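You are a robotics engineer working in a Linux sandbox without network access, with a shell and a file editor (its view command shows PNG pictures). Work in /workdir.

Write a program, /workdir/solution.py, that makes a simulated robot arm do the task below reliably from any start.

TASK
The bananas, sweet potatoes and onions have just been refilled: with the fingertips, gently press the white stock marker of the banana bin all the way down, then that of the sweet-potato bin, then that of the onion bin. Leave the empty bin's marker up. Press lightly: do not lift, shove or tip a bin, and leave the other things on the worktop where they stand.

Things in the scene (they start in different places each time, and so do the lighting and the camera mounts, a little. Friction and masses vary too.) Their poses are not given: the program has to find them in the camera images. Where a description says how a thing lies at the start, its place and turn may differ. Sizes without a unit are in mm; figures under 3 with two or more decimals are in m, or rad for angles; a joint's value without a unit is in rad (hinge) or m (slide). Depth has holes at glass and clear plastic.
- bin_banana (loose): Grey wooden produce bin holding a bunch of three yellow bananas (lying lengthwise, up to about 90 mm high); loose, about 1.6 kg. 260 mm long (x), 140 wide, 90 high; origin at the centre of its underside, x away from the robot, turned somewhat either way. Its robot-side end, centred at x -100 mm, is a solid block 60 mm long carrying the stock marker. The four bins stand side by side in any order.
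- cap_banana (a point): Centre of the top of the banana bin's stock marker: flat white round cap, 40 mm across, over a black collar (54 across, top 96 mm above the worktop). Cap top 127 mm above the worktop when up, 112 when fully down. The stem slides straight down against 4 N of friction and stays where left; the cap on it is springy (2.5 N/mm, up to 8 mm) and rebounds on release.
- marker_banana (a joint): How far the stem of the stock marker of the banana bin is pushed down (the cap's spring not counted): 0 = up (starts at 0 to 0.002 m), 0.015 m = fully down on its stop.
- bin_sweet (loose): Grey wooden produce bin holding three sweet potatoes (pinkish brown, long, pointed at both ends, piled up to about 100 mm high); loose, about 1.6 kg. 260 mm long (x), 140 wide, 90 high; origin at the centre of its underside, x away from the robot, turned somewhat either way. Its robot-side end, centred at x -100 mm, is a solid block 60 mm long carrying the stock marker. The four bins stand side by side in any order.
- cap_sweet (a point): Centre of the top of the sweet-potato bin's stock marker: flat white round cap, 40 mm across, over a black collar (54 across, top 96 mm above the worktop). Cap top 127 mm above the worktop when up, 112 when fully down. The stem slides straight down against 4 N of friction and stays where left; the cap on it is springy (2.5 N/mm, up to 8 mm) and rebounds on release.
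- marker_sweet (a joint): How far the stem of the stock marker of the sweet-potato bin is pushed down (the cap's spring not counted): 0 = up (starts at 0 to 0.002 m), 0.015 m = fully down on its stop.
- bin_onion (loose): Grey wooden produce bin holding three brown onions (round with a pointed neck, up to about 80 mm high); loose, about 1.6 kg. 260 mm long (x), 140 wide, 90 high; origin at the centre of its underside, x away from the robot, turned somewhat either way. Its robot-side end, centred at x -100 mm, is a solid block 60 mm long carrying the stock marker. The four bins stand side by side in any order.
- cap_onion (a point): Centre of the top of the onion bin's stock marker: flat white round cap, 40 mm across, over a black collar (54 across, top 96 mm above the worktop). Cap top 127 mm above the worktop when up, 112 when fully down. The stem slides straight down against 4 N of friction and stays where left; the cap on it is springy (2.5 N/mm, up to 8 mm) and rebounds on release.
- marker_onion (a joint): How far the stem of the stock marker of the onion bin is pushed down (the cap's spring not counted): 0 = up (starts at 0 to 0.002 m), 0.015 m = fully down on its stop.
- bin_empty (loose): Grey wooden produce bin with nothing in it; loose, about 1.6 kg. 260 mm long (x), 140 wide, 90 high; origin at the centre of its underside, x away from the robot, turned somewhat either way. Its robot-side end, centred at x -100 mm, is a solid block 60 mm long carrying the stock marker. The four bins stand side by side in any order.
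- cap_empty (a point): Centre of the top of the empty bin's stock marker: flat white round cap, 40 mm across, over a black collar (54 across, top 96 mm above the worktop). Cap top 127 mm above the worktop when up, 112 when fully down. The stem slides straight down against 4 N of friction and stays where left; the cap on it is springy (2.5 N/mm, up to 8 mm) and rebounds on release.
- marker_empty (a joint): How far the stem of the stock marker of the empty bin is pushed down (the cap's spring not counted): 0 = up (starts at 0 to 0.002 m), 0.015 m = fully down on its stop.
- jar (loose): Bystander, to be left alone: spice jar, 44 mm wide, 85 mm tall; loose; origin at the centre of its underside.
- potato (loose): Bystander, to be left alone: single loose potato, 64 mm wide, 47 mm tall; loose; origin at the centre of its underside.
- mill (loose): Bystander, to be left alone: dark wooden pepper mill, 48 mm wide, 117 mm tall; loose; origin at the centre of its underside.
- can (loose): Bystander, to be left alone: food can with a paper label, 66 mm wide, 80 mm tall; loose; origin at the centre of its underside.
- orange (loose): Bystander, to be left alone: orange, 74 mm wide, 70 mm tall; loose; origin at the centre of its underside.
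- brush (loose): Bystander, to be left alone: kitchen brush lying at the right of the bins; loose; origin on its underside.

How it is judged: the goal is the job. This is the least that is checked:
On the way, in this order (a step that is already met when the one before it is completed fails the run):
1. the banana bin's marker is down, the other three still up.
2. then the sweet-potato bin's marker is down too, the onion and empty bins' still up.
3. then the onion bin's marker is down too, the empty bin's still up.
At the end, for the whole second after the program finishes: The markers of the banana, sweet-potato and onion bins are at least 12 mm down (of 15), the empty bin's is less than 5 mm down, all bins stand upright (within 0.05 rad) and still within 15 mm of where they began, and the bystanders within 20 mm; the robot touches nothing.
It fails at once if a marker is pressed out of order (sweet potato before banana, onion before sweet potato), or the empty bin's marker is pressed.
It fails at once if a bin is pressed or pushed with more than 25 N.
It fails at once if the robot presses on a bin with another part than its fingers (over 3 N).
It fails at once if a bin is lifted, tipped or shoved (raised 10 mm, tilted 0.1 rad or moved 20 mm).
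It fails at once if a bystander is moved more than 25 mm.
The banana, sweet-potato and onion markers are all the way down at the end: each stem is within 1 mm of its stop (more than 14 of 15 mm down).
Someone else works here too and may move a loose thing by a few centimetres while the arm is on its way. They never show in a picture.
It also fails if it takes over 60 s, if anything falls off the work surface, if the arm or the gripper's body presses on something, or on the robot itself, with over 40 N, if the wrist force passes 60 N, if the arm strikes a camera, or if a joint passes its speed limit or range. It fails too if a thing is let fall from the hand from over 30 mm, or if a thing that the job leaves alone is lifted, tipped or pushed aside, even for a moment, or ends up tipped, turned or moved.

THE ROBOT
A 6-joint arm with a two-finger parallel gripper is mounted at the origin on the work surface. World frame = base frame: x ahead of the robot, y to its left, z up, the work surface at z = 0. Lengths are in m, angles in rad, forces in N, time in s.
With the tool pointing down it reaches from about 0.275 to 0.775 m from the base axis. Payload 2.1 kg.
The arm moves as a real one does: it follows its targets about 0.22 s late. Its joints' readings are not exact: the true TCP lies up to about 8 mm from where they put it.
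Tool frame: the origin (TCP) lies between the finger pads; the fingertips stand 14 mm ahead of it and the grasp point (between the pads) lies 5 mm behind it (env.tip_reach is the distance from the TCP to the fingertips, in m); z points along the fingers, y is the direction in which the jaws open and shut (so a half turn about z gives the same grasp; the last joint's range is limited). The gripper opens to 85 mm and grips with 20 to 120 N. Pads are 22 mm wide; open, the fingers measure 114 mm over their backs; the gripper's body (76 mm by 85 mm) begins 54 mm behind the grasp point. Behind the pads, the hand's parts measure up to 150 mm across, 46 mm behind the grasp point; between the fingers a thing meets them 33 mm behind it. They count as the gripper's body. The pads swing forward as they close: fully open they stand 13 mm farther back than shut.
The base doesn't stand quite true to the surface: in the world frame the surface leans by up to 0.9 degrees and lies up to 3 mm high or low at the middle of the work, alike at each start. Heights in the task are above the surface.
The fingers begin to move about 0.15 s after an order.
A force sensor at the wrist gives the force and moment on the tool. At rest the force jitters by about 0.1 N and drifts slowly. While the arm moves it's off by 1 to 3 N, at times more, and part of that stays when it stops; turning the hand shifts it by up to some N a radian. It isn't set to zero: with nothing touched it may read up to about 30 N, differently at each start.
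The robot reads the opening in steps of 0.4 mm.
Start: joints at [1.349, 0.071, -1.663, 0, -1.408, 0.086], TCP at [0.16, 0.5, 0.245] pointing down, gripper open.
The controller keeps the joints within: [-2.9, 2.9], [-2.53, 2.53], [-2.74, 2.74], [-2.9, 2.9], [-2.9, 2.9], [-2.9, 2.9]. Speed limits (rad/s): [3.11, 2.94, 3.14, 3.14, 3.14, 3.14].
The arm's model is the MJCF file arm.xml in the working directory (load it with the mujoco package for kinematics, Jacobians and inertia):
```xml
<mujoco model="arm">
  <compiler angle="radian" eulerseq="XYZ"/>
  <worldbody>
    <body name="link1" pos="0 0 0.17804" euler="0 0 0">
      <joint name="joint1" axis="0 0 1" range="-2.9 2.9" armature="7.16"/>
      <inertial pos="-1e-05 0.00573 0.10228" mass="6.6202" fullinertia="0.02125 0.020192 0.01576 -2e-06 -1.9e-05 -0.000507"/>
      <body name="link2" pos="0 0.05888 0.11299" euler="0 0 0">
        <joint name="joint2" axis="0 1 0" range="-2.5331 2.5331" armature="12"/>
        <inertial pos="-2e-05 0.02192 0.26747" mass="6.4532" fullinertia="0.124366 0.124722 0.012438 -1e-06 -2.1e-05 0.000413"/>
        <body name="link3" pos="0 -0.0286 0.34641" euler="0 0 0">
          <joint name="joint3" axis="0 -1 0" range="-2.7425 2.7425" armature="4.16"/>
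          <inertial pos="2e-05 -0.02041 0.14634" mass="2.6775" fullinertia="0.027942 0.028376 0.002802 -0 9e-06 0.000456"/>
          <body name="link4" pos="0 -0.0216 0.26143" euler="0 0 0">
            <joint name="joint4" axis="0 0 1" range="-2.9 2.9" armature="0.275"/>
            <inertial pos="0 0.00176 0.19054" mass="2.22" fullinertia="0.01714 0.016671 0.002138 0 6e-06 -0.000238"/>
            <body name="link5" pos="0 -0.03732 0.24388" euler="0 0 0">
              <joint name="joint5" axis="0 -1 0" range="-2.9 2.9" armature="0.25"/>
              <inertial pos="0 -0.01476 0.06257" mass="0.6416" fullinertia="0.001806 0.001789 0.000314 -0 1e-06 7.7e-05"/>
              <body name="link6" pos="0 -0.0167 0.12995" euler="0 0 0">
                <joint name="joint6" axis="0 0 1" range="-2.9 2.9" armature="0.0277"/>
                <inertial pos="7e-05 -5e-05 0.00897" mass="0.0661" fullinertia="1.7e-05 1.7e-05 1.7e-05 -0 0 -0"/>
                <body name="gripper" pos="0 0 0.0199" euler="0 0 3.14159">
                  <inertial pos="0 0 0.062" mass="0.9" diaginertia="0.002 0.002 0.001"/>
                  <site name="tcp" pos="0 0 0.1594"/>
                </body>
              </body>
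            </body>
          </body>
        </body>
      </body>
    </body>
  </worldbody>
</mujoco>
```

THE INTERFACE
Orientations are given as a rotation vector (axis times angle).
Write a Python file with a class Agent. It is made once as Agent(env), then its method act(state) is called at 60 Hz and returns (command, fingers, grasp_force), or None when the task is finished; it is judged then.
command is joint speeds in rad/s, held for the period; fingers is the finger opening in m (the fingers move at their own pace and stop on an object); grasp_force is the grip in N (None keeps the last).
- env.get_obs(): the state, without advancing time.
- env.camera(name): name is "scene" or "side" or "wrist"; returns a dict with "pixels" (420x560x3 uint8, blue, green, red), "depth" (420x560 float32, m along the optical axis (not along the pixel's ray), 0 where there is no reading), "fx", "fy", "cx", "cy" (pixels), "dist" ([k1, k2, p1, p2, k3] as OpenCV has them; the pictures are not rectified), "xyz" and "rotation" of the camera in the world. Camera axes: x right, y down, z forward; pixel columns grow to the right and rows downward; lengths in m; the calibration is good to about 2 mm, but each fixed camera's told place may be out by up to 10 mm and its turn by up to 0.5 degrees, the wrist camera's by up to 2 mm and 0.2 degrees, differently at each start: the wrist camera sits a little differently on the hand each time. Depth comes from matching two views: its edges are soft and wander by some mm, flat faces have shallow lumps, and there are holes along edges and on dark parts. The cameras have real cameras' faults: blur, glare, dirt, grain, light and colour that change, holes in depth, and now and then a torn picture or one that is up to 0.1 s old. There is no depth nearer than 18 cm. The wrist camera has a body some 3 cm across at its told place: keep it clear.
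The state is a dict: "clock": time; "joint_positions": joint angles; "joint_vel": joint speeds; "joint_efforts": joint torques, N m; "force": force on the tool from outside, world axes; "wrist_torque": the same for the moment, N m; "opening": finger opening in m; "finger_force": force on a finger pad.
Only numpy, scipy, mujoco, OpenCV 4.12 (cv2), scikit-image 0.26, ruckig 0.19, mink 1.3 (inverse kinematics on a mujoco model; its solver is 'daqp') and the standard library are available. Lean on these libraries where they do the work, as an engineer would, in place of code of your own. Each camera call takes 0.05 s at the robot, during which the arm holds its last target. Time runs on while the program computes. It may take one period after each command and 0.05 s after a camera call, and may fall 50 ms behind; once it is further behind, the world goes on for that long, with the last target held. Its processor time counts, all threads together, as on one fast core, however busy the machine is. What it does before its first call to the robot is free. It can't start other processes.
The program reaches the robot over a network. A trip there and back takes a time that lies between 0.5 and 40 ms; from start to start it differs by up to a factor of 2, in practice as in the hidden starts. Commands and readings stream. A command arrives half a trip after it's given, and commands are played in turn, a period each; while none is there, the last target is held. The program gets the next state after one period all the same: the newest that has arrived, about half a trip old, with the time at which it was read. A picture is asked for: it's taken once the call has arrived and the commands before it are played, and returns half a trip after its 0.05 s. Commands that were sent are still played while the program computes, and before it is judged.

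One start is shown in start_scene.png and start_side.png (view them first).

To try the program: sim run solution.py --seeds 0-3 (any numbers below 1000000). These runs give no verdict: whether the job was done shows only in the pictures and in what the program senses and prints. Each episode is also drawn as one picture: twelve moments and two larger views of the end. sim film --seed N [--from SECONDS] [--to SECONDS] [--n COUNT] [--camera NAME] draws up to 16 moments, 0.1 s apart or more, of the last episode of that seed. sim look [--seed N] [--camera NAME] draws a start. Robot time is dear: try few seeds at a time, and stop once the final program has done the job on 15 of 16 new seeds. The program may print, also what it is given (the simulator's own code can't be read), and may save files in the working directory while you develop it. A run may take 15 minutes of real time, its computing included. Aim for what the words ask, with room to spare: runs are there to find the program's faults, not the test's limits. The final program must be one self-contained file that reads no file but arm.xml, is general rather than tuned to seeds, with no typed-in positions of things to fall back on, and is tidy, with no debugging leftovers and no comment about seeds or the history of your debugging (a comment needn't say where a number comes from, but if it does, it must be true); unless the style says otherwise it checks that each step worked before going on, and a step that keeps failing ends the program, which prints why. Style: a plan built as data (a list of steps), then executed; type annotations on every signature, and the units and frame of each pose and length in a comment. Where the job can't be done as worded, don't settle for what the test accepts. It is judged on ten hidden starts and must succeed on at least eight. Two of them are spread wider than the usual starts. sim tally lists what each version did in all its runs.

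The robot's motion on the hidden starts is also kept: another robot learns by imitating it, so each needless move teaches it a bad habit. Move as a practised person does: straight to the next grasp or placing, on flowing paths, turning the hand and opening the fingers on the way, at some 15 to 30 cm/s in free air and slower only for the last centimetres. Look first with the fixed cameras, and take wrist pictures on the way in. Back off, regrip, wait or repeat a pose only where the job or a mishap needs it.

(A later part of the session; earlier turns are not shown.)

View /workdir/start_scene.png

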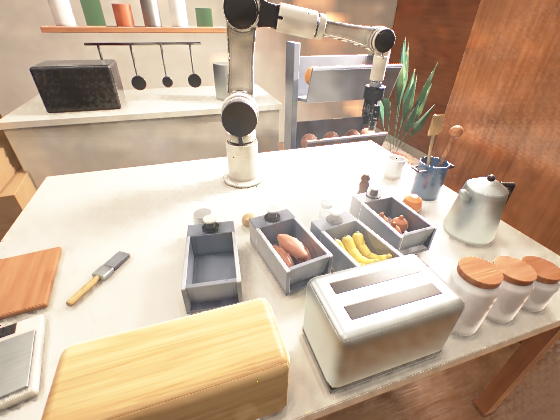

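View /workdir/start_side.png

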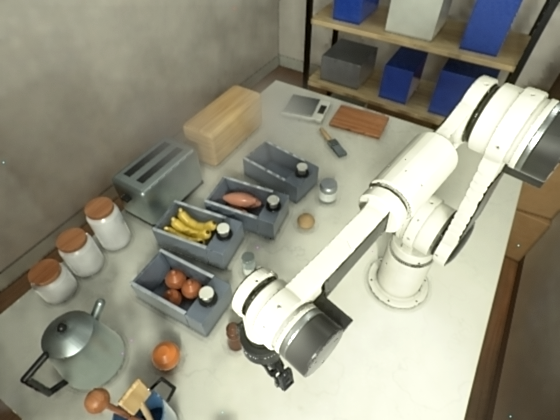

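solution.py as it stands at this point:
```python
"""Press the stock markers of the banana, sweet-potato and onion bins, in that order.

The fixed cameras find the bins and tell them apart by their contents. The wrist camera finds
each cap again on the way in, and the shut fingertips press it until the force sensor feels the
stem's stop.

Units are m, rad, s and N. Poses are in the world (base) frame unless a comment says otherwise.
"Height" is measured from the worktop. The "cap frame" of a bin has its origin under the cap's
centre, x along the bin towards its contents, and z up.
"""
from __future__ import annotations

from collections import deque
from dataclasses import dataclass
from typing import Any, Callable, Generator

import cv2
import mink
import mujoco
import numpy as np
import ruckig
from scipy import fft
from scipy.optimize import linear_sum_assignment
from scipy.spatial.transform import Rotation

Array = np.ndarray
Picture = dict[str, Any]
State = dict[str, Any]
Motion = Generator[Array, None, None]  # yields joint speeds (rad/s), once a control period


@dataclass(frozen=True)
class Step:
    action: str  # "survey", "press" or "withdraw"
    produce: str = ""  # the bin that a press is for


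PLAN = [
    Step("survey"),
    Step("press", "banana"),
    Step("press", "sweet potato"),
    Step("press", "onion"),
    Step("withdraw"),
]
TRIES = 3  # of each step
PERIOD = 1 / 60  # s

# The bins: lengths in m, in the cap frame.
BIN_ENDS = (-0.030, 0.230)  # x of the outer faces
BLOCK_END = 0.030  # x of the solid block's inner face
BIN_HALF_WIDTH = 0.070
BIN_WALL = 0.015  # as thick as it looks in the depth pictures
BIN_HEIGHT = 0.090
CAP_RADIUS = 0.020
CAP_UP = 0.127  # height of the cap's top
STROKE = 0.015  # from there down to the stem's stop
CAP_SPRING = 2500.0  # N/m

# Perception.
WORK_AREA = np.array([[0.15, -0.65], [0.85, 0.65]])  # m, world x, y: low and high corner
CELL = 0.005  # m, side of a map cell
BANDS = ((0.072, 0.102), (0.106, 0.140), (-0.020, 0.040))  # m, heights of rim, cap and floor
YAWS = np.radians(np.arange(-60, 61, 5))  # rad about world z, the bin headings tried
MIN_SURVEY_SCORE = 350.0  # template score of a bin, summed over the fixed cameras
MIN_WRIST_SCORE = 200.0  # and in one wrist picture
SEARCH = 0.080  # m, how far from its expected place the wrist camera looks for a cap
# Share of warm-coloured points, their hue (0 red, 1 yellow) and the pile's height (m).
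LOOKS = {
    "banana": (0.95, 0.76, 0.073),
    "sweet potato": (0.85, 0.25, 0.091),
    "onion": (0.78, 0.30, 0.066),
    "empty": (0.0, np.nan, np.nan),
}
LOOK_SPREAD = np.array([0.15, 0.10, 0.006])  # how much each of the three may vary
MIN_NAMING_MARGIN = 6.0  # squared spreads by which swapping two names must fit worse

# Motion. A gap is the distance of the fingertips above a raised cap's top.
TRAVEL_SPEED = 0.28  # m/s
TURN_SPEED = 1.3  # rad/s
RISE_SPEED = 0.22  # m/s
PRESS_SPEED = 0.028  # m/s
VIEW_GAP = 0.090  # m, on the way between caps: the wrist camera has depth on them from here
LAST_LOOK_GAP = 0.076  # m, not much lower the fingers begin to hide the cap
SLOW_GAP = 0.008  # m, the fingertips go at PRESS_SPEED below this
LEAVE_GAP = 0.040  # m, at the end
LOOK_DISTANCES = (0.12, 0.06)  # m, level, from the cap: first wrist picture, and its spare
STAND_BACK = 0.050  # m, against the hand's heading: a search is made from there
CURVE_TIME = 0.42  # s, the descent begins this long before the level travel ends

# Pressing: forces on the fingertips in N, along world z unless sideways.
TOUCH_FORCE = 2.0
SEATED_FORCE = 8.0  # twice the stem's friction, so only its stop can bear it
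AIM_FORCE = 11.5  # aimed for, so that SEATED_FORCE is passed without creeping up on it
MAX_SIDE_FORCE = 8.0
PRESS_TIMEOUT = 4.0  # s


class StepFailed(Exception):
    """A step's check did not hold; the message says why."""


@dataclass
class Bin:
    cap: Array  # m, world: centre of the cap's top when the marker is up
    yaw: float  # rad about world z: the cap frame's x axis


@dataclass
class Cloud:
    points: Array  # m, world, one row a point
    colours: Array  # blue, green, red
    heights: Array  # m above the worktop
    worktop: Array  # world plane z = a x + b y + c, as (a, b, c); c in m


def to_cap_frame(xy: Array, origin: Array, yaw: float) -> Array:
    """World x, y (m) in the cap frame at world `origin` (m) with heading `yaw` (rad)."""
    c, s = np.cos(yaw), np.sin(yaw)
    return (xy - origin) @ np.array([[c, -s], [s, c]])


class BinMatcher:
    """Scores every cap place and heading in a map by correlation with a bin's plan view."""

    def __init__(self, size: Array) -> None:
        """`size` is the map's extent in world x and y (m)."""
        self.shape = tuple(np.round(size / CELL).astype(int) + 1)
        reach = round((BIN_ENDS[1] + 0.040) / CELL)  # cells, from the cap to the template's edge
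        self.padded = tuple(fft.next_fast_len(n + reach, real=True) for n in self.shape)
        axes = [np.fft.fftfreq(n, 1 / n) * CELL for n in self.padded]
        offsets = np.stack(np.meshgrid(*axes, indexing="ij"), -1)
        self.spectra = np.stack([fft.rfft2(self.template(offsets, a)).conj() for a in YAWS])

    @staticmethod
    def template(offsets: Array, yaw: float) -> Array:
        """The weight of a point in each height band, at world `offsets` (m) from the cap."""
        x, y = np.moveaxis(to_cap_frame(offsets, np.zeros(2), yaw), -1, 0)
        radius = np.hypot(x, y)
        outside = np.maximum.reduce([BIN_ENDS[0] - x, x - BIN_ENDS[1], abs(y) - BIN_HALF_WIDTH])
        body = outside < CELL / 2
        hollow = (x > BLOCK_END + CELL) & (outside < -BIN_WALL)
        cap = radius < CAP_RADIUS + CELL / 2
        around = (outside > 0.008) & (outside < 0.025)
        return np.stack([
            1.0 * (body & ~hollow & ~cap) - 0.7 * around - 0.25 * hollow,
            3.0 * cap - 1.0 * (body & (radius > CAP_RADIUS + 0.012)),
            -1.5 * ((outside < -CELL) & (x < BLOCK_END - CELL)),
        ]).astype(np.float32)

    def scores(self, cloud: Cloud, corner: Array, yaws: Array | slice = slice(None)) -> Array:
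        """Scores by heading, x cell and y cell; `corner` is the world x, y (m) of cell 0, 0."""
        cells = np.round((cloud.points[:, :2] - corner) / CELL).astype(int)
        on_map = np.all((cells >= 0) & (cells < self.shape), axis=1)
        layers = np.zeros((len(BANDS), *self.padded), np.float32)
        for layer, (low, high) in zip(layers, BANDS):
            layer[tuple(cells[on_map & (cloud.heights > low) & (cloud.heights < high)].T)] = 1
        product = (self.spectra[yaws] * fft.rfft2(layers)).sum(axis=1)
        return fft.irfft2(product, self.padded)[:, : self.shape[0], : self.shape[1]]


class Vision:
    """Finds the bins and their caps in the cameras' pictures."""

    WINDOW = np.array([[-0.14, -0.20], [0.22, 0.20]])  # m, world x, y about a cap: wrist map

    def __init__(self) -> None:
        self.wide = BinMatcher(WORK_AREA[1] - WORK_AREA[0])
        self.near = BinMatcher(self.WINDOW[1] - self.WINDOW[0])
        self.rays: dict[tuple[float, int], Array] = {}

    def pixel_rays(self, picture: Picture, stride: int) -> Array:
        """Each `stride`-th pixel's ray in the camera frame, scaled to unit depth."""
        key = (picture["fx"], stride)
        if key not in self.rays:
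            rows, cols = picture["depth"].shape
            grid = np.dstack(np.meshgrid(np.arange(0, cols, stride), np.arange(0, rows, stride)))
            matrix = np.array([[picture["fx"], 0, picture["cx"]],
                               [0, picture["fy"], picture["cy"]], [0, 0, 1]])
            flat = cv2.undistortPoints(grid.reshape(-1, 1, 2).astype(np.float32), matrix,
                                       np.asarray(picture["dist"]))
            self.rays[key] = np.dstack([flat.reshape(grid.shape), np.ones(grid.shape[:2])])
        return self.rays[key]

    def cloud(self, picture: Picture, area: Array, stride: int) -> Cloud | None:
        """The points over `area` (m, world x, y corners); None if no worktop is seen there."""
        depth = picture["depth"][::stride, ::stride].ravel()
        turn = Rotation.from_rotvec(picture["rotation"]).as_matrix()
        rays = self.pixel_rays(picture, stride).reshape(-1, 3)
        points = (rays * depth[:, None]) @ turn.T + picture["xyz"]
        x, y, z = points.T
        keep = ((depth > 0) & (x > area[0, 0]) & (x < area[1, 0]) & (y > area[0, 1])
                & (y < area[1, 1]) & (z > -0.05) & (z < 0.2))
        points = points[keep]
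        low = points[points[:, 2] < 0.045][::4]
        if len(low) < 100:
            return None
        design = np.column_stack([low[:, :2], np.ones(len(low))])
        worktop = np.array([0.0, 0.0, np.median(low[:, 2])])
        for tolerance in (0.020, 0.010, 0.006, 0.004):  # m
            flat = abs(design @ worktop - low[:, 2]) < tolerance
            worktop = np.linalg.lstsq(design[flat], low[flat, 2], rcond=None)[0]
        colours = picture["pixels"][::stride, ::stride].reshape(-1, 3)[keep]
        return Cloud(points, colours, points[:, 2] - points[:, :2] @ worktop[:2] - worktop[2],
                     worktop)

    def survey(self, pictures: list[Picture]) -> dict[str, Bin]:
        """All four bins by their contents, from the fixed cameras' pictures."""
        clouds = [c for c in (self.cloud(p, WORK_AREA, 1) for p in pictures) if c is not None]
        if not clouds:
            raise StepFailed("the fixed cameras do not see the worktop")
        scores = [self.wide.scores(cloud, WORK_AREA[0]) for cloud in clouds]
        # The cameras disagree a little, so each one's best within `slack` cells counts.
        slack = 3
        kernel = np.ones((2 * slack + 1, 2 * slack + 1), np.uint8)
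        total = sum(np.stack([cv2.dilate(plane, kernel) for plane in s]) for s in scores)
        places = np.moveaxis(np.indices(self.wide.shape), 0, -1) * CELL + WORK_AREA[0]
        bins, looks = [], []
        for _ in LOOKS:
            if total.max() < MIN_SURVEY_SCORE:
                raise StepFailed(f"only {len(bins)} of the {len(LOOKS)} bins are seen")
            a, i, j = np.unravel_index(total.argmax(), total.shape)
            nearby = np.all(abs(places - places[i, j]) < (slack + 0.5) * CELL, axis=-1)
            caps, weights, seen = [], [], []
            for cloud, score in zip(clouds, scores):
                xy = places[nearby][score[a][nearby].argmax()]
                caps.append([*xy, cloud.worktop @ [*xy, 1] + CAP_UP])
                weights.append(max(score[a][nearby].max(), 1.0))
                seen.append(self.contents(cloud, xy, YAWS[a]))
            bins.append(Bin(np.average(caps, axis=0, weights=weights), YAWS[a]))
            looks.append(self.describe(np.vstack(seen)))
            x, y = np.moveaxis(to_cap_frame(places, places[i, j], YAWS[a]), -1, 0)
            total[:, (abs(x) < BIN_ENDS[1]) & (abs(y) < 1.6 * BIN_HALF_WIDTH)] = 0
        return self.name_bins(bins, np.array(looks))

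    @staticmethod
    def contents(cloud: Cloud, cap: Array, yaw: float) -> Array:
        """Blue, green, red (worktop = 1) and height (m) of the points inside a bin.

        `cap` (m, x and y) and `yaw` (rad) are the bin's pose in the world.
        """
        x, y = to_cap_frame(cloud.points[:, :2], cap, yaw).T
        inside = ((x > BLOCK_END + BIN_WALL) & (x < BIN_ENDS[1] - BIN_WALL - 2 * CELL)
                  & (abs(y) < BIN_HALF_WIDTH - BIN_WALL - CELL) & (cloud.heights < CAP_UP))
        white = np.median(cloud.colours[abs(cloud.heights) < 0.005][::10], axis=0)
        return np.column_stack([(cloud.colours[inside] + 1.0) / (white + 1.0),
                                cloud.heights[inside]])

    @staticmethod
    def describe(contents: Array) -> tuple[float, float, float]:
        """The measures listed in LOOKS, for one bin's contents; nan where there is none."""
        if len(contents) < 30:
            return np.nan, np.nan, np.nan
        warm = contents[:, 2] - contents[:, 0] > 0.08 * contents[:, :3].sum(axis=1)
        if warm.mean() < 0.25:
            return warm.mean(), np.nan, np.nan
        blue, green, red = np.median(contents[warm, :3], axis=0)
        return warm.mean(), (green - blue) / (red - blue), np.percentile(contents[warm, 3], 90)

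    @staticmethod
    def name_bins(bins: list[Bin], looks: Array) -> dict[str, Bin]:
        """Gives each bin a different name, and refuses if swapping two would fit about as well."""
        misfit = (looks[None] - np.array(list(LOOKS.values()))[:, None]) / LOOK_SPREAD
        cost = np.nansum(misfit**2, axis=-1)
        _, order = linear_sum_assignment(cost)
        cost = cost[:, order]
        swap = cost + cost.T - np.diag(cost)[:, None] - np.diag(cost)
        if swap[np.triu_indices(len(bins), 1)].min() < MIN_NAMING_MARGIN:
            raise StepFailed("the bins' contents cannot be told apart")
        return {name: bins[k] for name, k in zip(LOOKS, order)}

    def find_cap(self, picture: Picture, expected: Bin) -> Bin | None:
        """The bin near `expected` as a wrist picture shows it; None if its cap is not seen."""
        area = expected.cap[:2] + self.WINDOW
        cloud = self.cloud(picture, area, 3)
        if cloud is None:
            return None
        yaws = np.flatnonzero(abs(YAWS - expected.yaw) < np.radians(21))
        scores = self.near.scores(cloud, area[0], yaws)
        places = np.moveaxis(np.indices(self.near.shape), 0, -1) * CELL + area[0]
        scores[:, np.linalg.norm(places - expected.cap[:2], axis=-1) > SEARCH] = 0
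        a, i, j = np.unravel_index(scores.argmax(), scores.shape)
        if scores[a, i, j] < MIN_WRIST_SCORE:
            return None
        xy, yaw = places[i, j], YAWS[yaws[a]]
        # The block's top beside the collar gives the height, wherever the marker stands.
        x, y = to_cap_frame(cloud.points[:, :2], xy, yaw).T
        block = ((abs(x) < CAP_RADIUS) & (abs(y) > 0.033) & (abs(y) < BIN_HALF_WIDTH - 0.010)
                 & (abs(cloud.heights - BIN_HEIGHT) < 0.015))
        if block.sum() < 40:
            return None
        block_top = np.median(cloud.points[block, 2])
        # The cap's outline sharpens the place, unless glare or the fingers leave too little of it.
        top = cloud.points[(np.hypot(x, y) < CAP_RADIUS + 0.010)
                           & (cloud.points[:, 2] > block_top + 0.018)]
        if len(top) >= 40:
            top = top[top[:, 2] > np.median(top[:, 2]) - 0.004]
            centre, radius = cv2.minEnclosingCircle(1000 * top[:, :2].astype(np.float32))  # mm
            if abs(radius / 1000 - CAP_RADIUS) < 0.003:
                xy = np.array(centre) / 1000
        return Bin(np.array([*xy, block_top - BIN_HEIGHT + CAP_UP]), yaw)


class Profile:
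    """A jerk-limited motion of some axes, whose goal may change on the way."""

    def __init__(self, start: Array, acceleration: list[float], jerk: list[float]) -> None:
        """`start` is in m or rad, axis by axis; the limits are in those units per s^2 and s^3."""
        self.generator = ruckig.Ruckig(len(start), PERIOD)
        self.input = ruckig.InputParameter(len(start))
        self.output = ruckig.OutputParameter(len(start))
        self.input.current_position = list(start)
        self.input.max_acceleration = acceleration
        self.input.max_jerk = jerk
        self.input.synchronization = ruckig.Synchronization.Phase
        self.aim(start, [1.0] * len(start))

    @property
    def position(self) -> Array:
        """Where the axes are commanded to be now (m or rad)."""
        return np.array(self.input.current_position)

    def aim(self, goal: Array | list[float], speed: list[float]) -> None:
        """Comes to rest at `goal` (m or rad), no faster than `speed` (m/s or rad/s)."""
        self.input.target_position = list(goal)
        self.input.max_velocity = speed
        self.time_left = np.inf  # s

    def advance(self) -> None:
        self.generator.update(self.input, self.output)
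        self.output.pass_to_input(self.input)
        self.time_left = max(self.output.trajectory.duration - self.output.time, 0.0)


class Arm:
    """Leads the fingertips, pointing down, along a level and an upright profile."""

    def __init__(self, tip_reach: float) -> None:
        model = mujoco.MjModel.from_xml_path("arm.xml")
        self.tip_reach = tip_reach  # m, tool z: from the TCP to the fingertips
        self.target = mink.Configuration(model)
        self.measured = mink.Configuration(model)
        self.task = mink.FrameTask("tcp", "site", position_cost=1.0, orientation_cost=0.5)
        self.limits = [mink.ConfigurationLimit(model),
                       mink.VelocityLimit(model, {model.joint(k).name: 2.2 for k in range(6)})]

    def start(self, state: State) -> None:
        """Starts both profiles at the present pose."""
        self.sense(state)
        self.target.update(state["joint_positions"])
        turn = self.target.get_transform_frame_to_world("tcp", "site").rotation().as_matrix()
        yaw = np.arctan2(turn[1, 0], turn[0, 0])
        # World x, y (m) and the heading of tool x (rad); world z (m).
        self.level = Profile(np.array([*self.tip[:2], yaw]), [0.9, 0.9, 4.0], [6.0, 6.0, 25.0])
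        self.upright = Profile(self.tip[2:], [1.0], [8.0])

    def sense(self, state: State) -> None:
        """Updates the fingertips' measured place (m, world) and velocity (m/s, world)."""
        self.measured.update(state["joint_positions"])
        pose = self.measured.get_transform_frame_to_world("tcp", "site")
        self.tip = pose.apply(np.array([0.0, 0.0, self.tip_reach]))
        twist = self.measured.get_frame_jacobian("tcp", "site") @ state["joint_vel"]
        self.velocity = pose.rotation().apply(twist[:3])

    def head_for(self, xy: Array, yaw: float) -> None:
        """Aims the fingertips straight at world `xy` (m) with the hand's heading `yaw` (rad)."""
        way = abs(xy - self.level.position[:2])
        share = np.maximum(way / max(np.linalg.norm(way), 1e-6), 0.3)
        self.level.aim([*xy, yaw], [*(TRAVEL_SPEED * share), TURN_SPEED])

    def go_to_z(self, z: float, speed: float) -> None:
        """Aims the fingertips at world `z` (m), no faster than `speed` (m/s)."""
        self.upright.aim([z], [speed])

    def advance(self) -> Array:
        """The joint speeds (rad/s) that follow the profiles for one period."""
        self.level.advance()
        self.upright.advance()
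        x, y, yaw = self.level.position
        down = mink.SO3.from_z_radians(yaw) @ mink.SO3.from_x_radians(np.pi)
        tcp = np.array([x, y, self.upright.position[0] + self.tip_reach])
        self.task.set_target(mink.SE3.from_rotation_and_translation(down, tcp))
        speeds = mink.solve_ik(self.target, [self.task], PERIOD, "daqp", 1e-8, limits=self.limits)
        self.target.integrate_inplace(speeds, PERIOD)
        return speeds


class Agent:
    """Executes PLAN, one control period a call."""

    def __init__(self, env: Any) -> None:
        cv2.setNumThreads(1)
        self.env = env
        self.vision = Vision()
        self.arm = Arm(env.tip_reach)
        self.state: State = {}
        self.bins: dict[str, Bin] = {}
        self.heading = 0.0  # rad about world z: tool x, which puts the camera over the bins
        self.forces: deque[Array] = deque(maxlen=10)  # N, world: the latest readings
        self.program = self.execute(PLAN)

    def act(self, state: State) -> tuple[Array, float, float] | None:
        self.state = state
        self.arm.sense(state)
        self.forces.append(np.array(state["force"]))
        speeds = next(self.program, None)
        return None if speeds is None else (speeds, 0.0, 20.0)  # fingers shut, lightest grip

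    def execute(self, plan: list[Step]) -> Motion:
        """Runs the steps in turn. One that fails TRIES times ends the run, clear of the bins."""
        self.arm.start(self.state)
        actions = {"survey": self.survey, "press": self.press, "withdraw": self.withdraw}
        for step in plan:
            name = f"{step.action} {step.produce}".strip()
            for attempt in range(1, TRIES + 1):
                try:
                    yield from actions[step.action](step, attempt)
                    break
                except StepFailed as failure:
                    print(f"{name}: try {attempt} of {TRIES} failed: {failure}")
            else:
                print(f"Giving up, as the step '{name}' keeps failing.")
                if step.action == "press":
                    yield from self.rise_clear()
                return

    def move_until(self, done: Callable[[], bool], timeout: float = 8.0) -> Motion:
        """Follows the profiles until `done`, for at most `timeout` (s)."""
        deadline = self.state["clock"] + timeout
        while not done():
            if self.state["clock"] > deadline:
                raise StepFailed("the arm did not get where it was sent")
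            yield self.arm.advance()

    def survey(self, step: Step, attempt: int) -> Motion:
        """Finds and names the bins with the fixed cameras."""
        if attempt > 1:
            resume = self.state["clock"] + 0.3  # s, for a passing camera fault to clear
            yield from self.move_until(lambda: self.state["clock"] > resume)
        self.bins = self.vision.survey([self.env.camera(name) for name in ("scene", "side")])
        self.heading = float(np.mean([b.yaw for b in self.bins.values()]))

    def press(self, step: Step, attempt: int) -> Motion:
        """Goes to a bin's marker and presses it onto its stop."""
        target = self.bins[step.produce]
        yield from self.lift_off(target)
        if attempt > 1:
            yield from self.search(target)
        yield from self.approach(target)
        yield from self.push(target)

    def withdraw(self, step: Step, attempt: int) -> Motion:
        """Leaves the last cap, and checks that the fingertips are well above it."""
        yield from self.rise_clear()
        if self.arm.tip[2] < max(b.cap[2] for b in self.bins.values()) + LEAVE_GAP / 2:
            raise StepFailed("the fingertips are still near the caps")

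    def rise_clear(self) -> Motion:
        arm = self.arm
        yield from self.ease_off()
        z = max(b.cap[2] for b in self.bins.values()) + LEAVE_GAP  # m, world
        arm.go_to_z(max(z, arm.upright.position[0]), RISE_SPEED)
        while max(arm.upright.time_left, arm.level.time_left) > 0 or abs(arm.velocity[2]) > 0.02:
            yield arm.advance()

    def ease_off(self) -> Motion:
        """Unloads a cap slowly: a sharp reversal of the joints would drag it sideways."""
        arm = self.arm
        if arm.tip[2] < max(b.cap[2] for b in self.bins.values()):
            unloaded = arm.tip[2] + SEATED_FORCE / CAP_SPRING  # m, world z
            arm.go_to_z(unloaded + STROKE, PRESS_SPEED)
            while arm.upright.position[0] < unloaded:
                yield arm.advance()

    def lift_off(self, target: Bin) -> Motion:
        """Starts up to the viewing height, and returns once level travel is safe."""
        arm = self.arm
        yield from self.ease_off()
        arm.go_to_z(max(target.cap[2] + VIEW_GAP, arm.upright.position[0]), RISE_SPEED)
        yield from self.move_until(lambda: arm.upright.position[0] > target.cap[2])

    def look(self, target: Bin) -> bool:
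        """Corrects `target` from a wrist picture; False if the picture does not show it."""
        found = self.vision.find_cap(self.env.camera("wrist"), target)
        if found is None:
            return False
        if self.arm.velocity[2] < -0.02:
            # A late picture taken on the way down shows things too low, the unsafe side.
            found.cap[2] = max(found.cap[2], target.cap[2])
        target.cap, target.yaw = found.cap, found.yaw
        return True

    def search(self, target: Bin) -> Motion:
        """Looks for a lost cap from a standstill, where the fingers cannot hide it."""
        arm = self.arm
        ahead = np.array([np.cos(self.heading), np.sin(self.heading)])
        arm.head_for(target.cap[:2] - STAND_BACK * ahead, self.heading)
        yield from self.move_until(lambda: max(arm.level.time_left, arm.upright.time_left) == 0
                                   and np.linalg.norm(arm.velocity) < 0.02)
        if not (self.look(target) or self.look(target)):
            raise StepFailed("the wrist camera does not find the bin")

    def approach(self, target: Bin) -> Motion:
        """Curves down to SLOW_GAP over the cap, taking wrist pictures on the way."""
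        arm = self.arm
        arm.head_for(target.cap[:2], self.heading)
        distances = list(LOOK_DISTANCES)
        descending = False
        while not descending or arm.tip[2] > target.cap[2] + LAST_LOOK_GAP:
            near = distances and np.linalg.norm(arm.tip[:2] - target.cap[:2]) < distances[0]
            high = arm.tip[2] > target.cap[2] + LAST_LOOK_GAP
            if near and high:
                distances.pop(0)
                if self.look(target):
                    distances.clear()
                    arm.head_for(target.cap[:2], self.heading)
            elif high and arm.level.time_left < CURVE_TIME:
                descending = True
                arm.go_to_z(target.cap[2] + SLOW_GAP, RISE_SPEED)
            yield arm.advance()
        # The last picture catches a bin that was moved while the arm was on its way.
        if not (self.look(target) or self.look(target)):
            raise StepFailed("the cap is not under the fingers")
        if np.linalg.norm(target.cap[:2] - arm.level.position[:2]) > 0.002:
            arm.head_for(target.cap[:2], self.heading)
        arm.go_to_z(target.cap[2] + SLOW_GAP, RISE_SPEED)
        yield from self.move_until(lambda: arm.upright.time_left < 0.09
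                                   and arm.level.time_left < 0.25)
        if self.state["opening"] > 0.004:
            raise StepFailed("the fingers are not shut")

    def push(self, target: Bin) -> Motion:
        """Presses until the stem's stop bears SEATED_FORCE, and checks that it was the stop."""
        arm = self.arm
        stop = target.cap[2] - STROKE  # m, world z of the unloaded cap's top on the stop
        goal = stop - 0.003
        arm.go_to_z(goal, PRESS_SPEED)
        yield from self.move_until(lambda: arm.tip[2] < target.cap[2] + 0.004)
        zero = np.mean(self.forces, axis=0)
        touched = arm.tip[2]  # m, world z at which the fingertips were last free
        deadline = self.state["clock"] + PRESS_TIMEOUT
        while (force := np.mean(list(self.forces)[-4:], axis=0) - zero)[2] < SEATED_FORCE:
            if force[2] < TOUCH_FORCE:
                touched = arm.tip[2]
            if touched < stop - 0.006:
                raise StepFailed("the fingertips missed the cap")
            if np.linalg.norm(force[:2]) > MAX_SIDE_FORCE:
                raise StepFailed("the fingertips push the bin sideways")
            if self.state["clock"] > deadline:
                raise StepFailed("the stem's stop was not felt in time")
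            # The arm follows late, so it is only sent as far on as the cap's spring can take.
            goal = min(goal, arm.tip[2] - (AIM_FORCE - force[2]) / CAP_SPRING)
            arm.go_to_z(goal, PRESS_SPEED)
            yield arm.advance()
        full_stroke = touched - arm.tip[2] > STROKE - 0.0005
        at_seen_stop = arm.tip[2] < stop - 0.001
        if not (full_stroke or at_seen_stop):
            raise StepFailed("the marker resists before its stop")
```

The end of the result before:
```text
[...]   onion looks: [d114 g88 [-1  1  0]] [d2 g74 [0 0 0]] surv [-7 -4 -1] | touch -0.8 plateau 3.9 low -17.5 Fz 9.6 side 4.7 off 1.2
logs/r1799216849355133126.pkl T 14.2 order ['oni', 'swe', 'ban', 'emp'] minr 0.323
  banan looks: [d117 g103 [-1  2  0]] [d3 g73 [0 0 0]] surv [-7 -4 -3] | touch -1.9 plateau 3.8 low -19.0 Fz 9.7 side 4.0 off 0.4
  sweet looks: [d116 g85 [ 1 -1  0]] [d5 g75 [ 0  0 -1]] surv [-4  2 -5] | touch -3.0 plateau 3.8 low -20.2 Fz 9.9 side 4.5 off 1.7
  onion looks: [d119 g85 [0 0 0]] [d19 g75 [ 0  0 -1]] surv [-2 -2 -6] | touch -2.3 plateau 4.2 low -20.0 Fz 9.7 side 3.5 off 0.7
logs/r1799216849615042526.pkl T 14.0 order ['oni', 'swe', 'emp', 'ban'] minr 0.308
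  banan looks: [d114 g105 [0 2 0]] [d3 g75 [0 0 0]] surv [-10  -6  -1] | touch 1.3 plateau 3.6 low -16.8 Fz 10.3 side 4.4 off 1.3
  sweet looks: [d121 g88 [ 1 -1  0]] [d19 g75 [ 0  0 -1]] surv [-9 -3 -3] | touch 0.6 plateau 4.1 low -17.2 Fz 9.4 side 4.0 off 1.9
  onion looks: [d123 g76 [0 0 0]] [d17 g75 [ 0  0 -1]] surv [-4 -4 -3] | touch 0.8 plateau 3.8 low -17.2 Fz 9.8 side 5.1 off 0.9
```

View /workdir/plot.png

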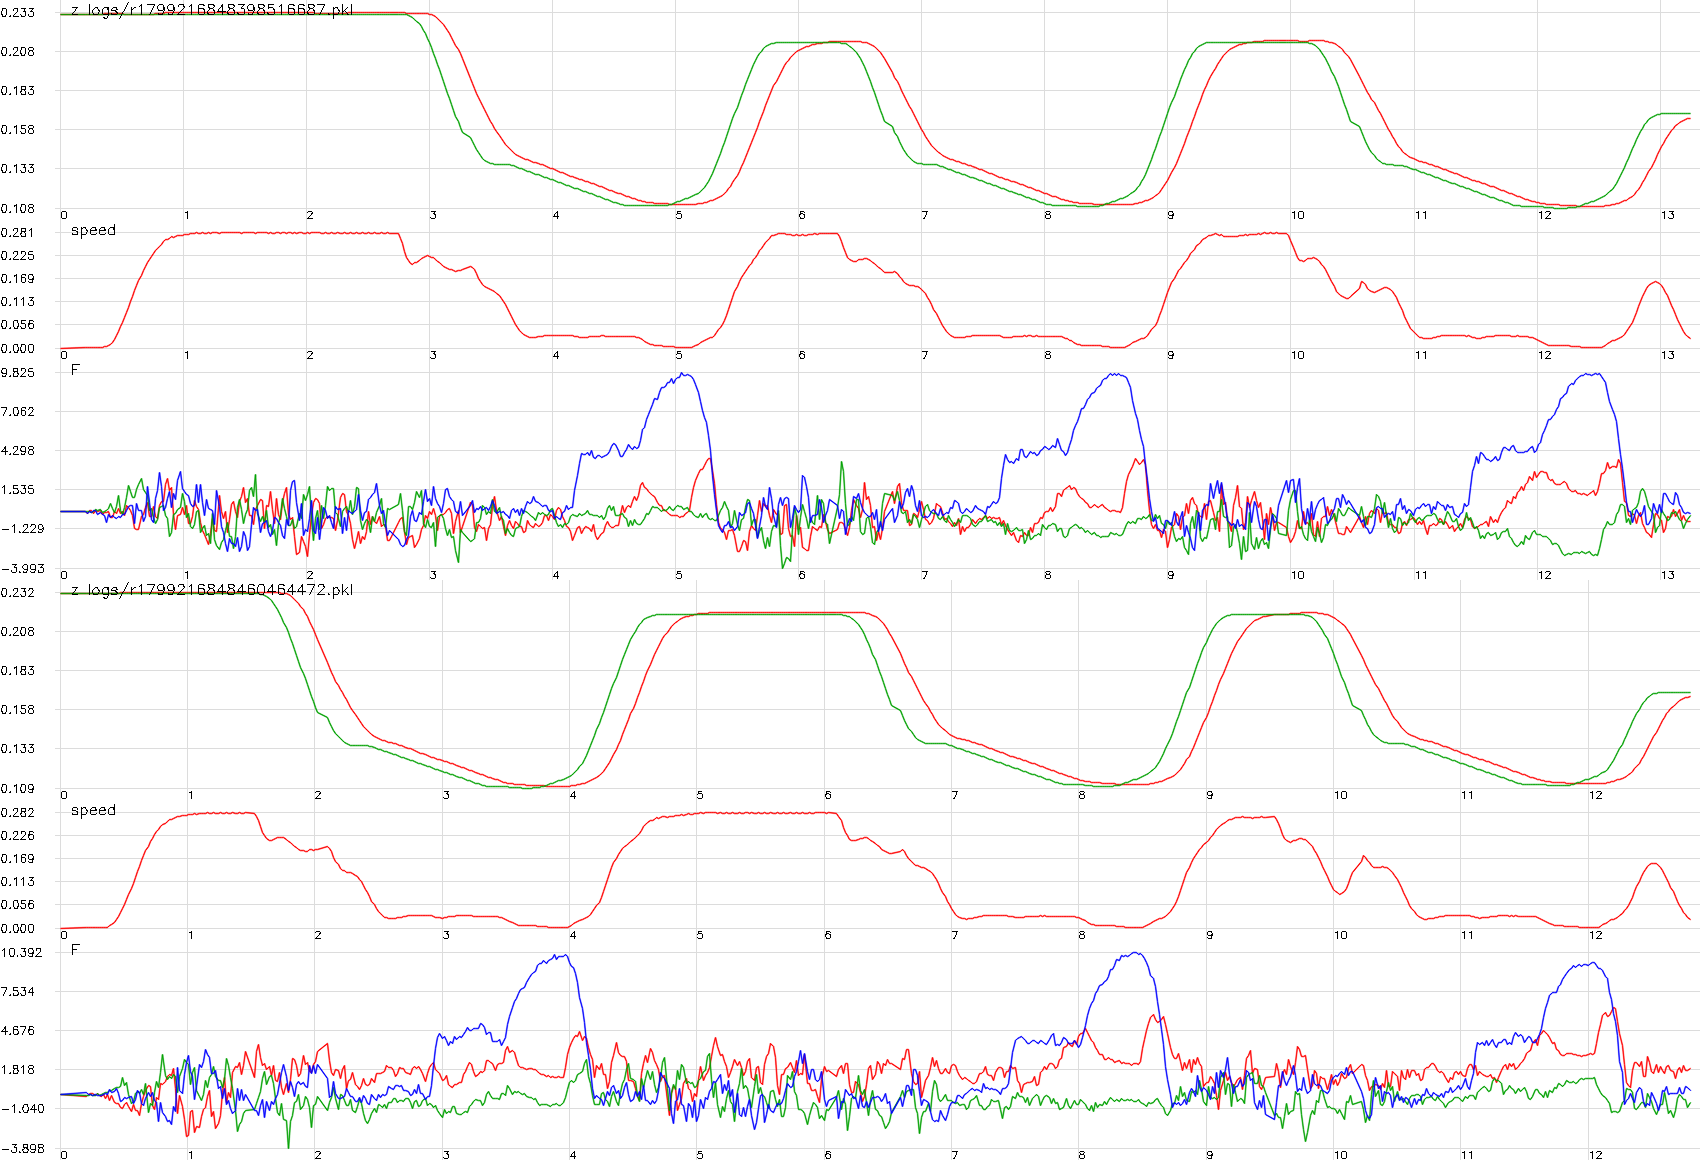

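```bash
cd /workdir; cat > edit.py <<'E'
s=open('solution.py').read()
a=s.index("        distances = list(LOOK_DISTANCES)"); b=s.index("        # The last picture catches")
s=s[:a]+'''        for reach in LOOK_DISTANCES:
            yield from self.move_until(lambda: distance() < reach and gap() > LAST_LOOK_GAP)
            if self.look(target):
                arm.head_for(target.cap[:2], self.heading)
                break
        yield from self.move_until(lambda: arm.level.time_left < CURVE_TIME)
        arm.go_to_z(target.cap[2] + SLOW_GAP, RISE_SPEED)
        yield from self.move_until(lambda: distance() < 0.030 and gap() < LAST_LOOK_GAP)
'''+s[b:]
s=s.replace('''on the way."""
        arm = self.arm
        arm.head_for(target.cap[:2], self.heading)
''','''on the way."""
        arm = self.arm

        def distance() -> float:
            """From the fingertips to the cap, in m, level."""
            return float(np.linalg.norm(arm.tip[:2] - target.cap[:2]))

        def gap() -> float:
            """From the cap up to the fingertips, in m."""
            return arm.tip[2] - target.cap[2]

        arm.head_for(target.cap[:2], self.heading)
''')
s=s.replace("MIN_SURVEY_SCORE = 350.0","MIN_SURVEY_SCORE = 280.0")
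open('solution.py','w').write(s)
E
python edit.py; mv logs/* old/
cat > inj1.py <<'E'

_B2=Agent
class Agent(_B2):
    # banana: survey off by 55 mm; sweet: estimate off by 35 mm after first look; onion: off by 45 mm after last look (miss)
    def survey(s,step,attempt):
        yield from super().survey(step,attempt)
        s.bins['banana'].cap[:2]+=[.045,.03]; s.n={}
    def look(s,t):
        ok=super().look(t); k=[k for k,b in s.bins.items() if b is t][0]; s.n[k]=s.n.get(k,0)+1
        print(round(s.state['clock'],2),k,ok,t.cap.round(4))
        if k=='sweet potato' and s.n[k]==1: t.cap[:2]+=[.035,0]
        if k=='onion' and s.n[k]==2: t.cap[:2]+=[0,.045]
        return ok
E
cat > inj2.py <<'E'

_B2=Agent
class Agent(_B2):
    # banana: z 10 mm too high; sweet: false failure after a good press (re-press); onion: wrist camera blind (give up)
    def survey(s,step,attempt):
        yield from super().survey(step,attempt); s.n={}; s.once=True
    def push(s,t):
        yield from super().push(t)
        if t is s.bins['sweet potato'] and s.once:
            s.once=False; raise StepFailed('injected')
    def look(s,t):
        if t is s.bins['onion']: s.env.camera('wrist'); return False
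        ok=super().look(t); k=[k for k,b in s.bins.items() if b is t][0]; s.n[k]=s.n.get(k,0)+1
        print(round(s.state['clock'],2),k,ok,t.cap.round(4))
        if k=='banana' and s.n[k]==1: t.cap[2]+=.010
        return ok
E
cat solution.py logtail.py inj1.py > dev.py && sim run dev.py --seeds 6;cat solution.py logtail.py inj2.py > dev.py && sim run dev.py --seeds 7;  python an.py logs/* >/dev/null
```

View /workdir/plot.png

```text
seed 6: ran (19.32 s, 0.1 s of it while the program computed)
  peaks (forces smoothed over 0.04 s; joint_speed as a share of its limit): {'wrist_N': 9.5, 'joint_speed': 0.2}
  printed:
    2.08 banana True [0.4799 0.0863 0.1297]
    3.16 banana True [0.4812 0.085  0.1304]
    6.22 sweet potato True [ 0.5497 -0.1118  0.1314]
    6.84 sweet potato True [ 0.5511 -0.1132  0.1317]
    10.49 onion True [0.4825 0.2576 0.1313]
    11.03 onion True [0.4828 0.2588 0.1313]
    press onion: try 1 of 3 failed: the fingertips missed the cap
    14.37 onion True [0.4809 0.2595 0.1299]
    14.37 onion True [0.4808 0.2592 0.1299]
    15.13 onion True [0.482  0.2586 0.1302]
    logs/r1799216920046710057.pkl
seed 6 drawn, picture: /workdir/pics/film_15_6.png
1 run
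seed 7: ran (16.98 s, 0.07 s of it while the program computed)
  peaks (forces smoothed over 0.04 s; joint_speed as a share of its limit): {'wrist_N': 10.28, 'joint_speed': 0.19}
  printed:
    1.75 banana True [0.4928 0.1936 0.1282]
    2.25 banana True [0.4937 0.1932 0.1382]
    6.24 sweet potato True [ 0.5153 -0.0829  0.1293]
    6.71 sweet potato True [ 0.516  -0.084   0.1298]
    press sweet potato: try 1 of 3 failed: injected
    9.78 sweet potato True [ 0.5159 -0.0839  0.13  ]
    9.78 sweet potato True [ 0.5164 -0.0843  0.13  ]
    10.53 sweet potato True [ 0.516  -0.0841  0.13  ]
    press onion: try 1 of 3 failed: the cap is not under the fingers
    press onion: try 2 of 3 failed: the wrist camera does not find the bin
    press onion: try 3 of 3 failed: the wrist camera does not find the bin
    Giving up, as the step 'press onion' keeps failing.
    logs/r1799216945405378637.pkl
seed 7 drawn, picture: /workdir/pics/film_16_7.png
1 run
```

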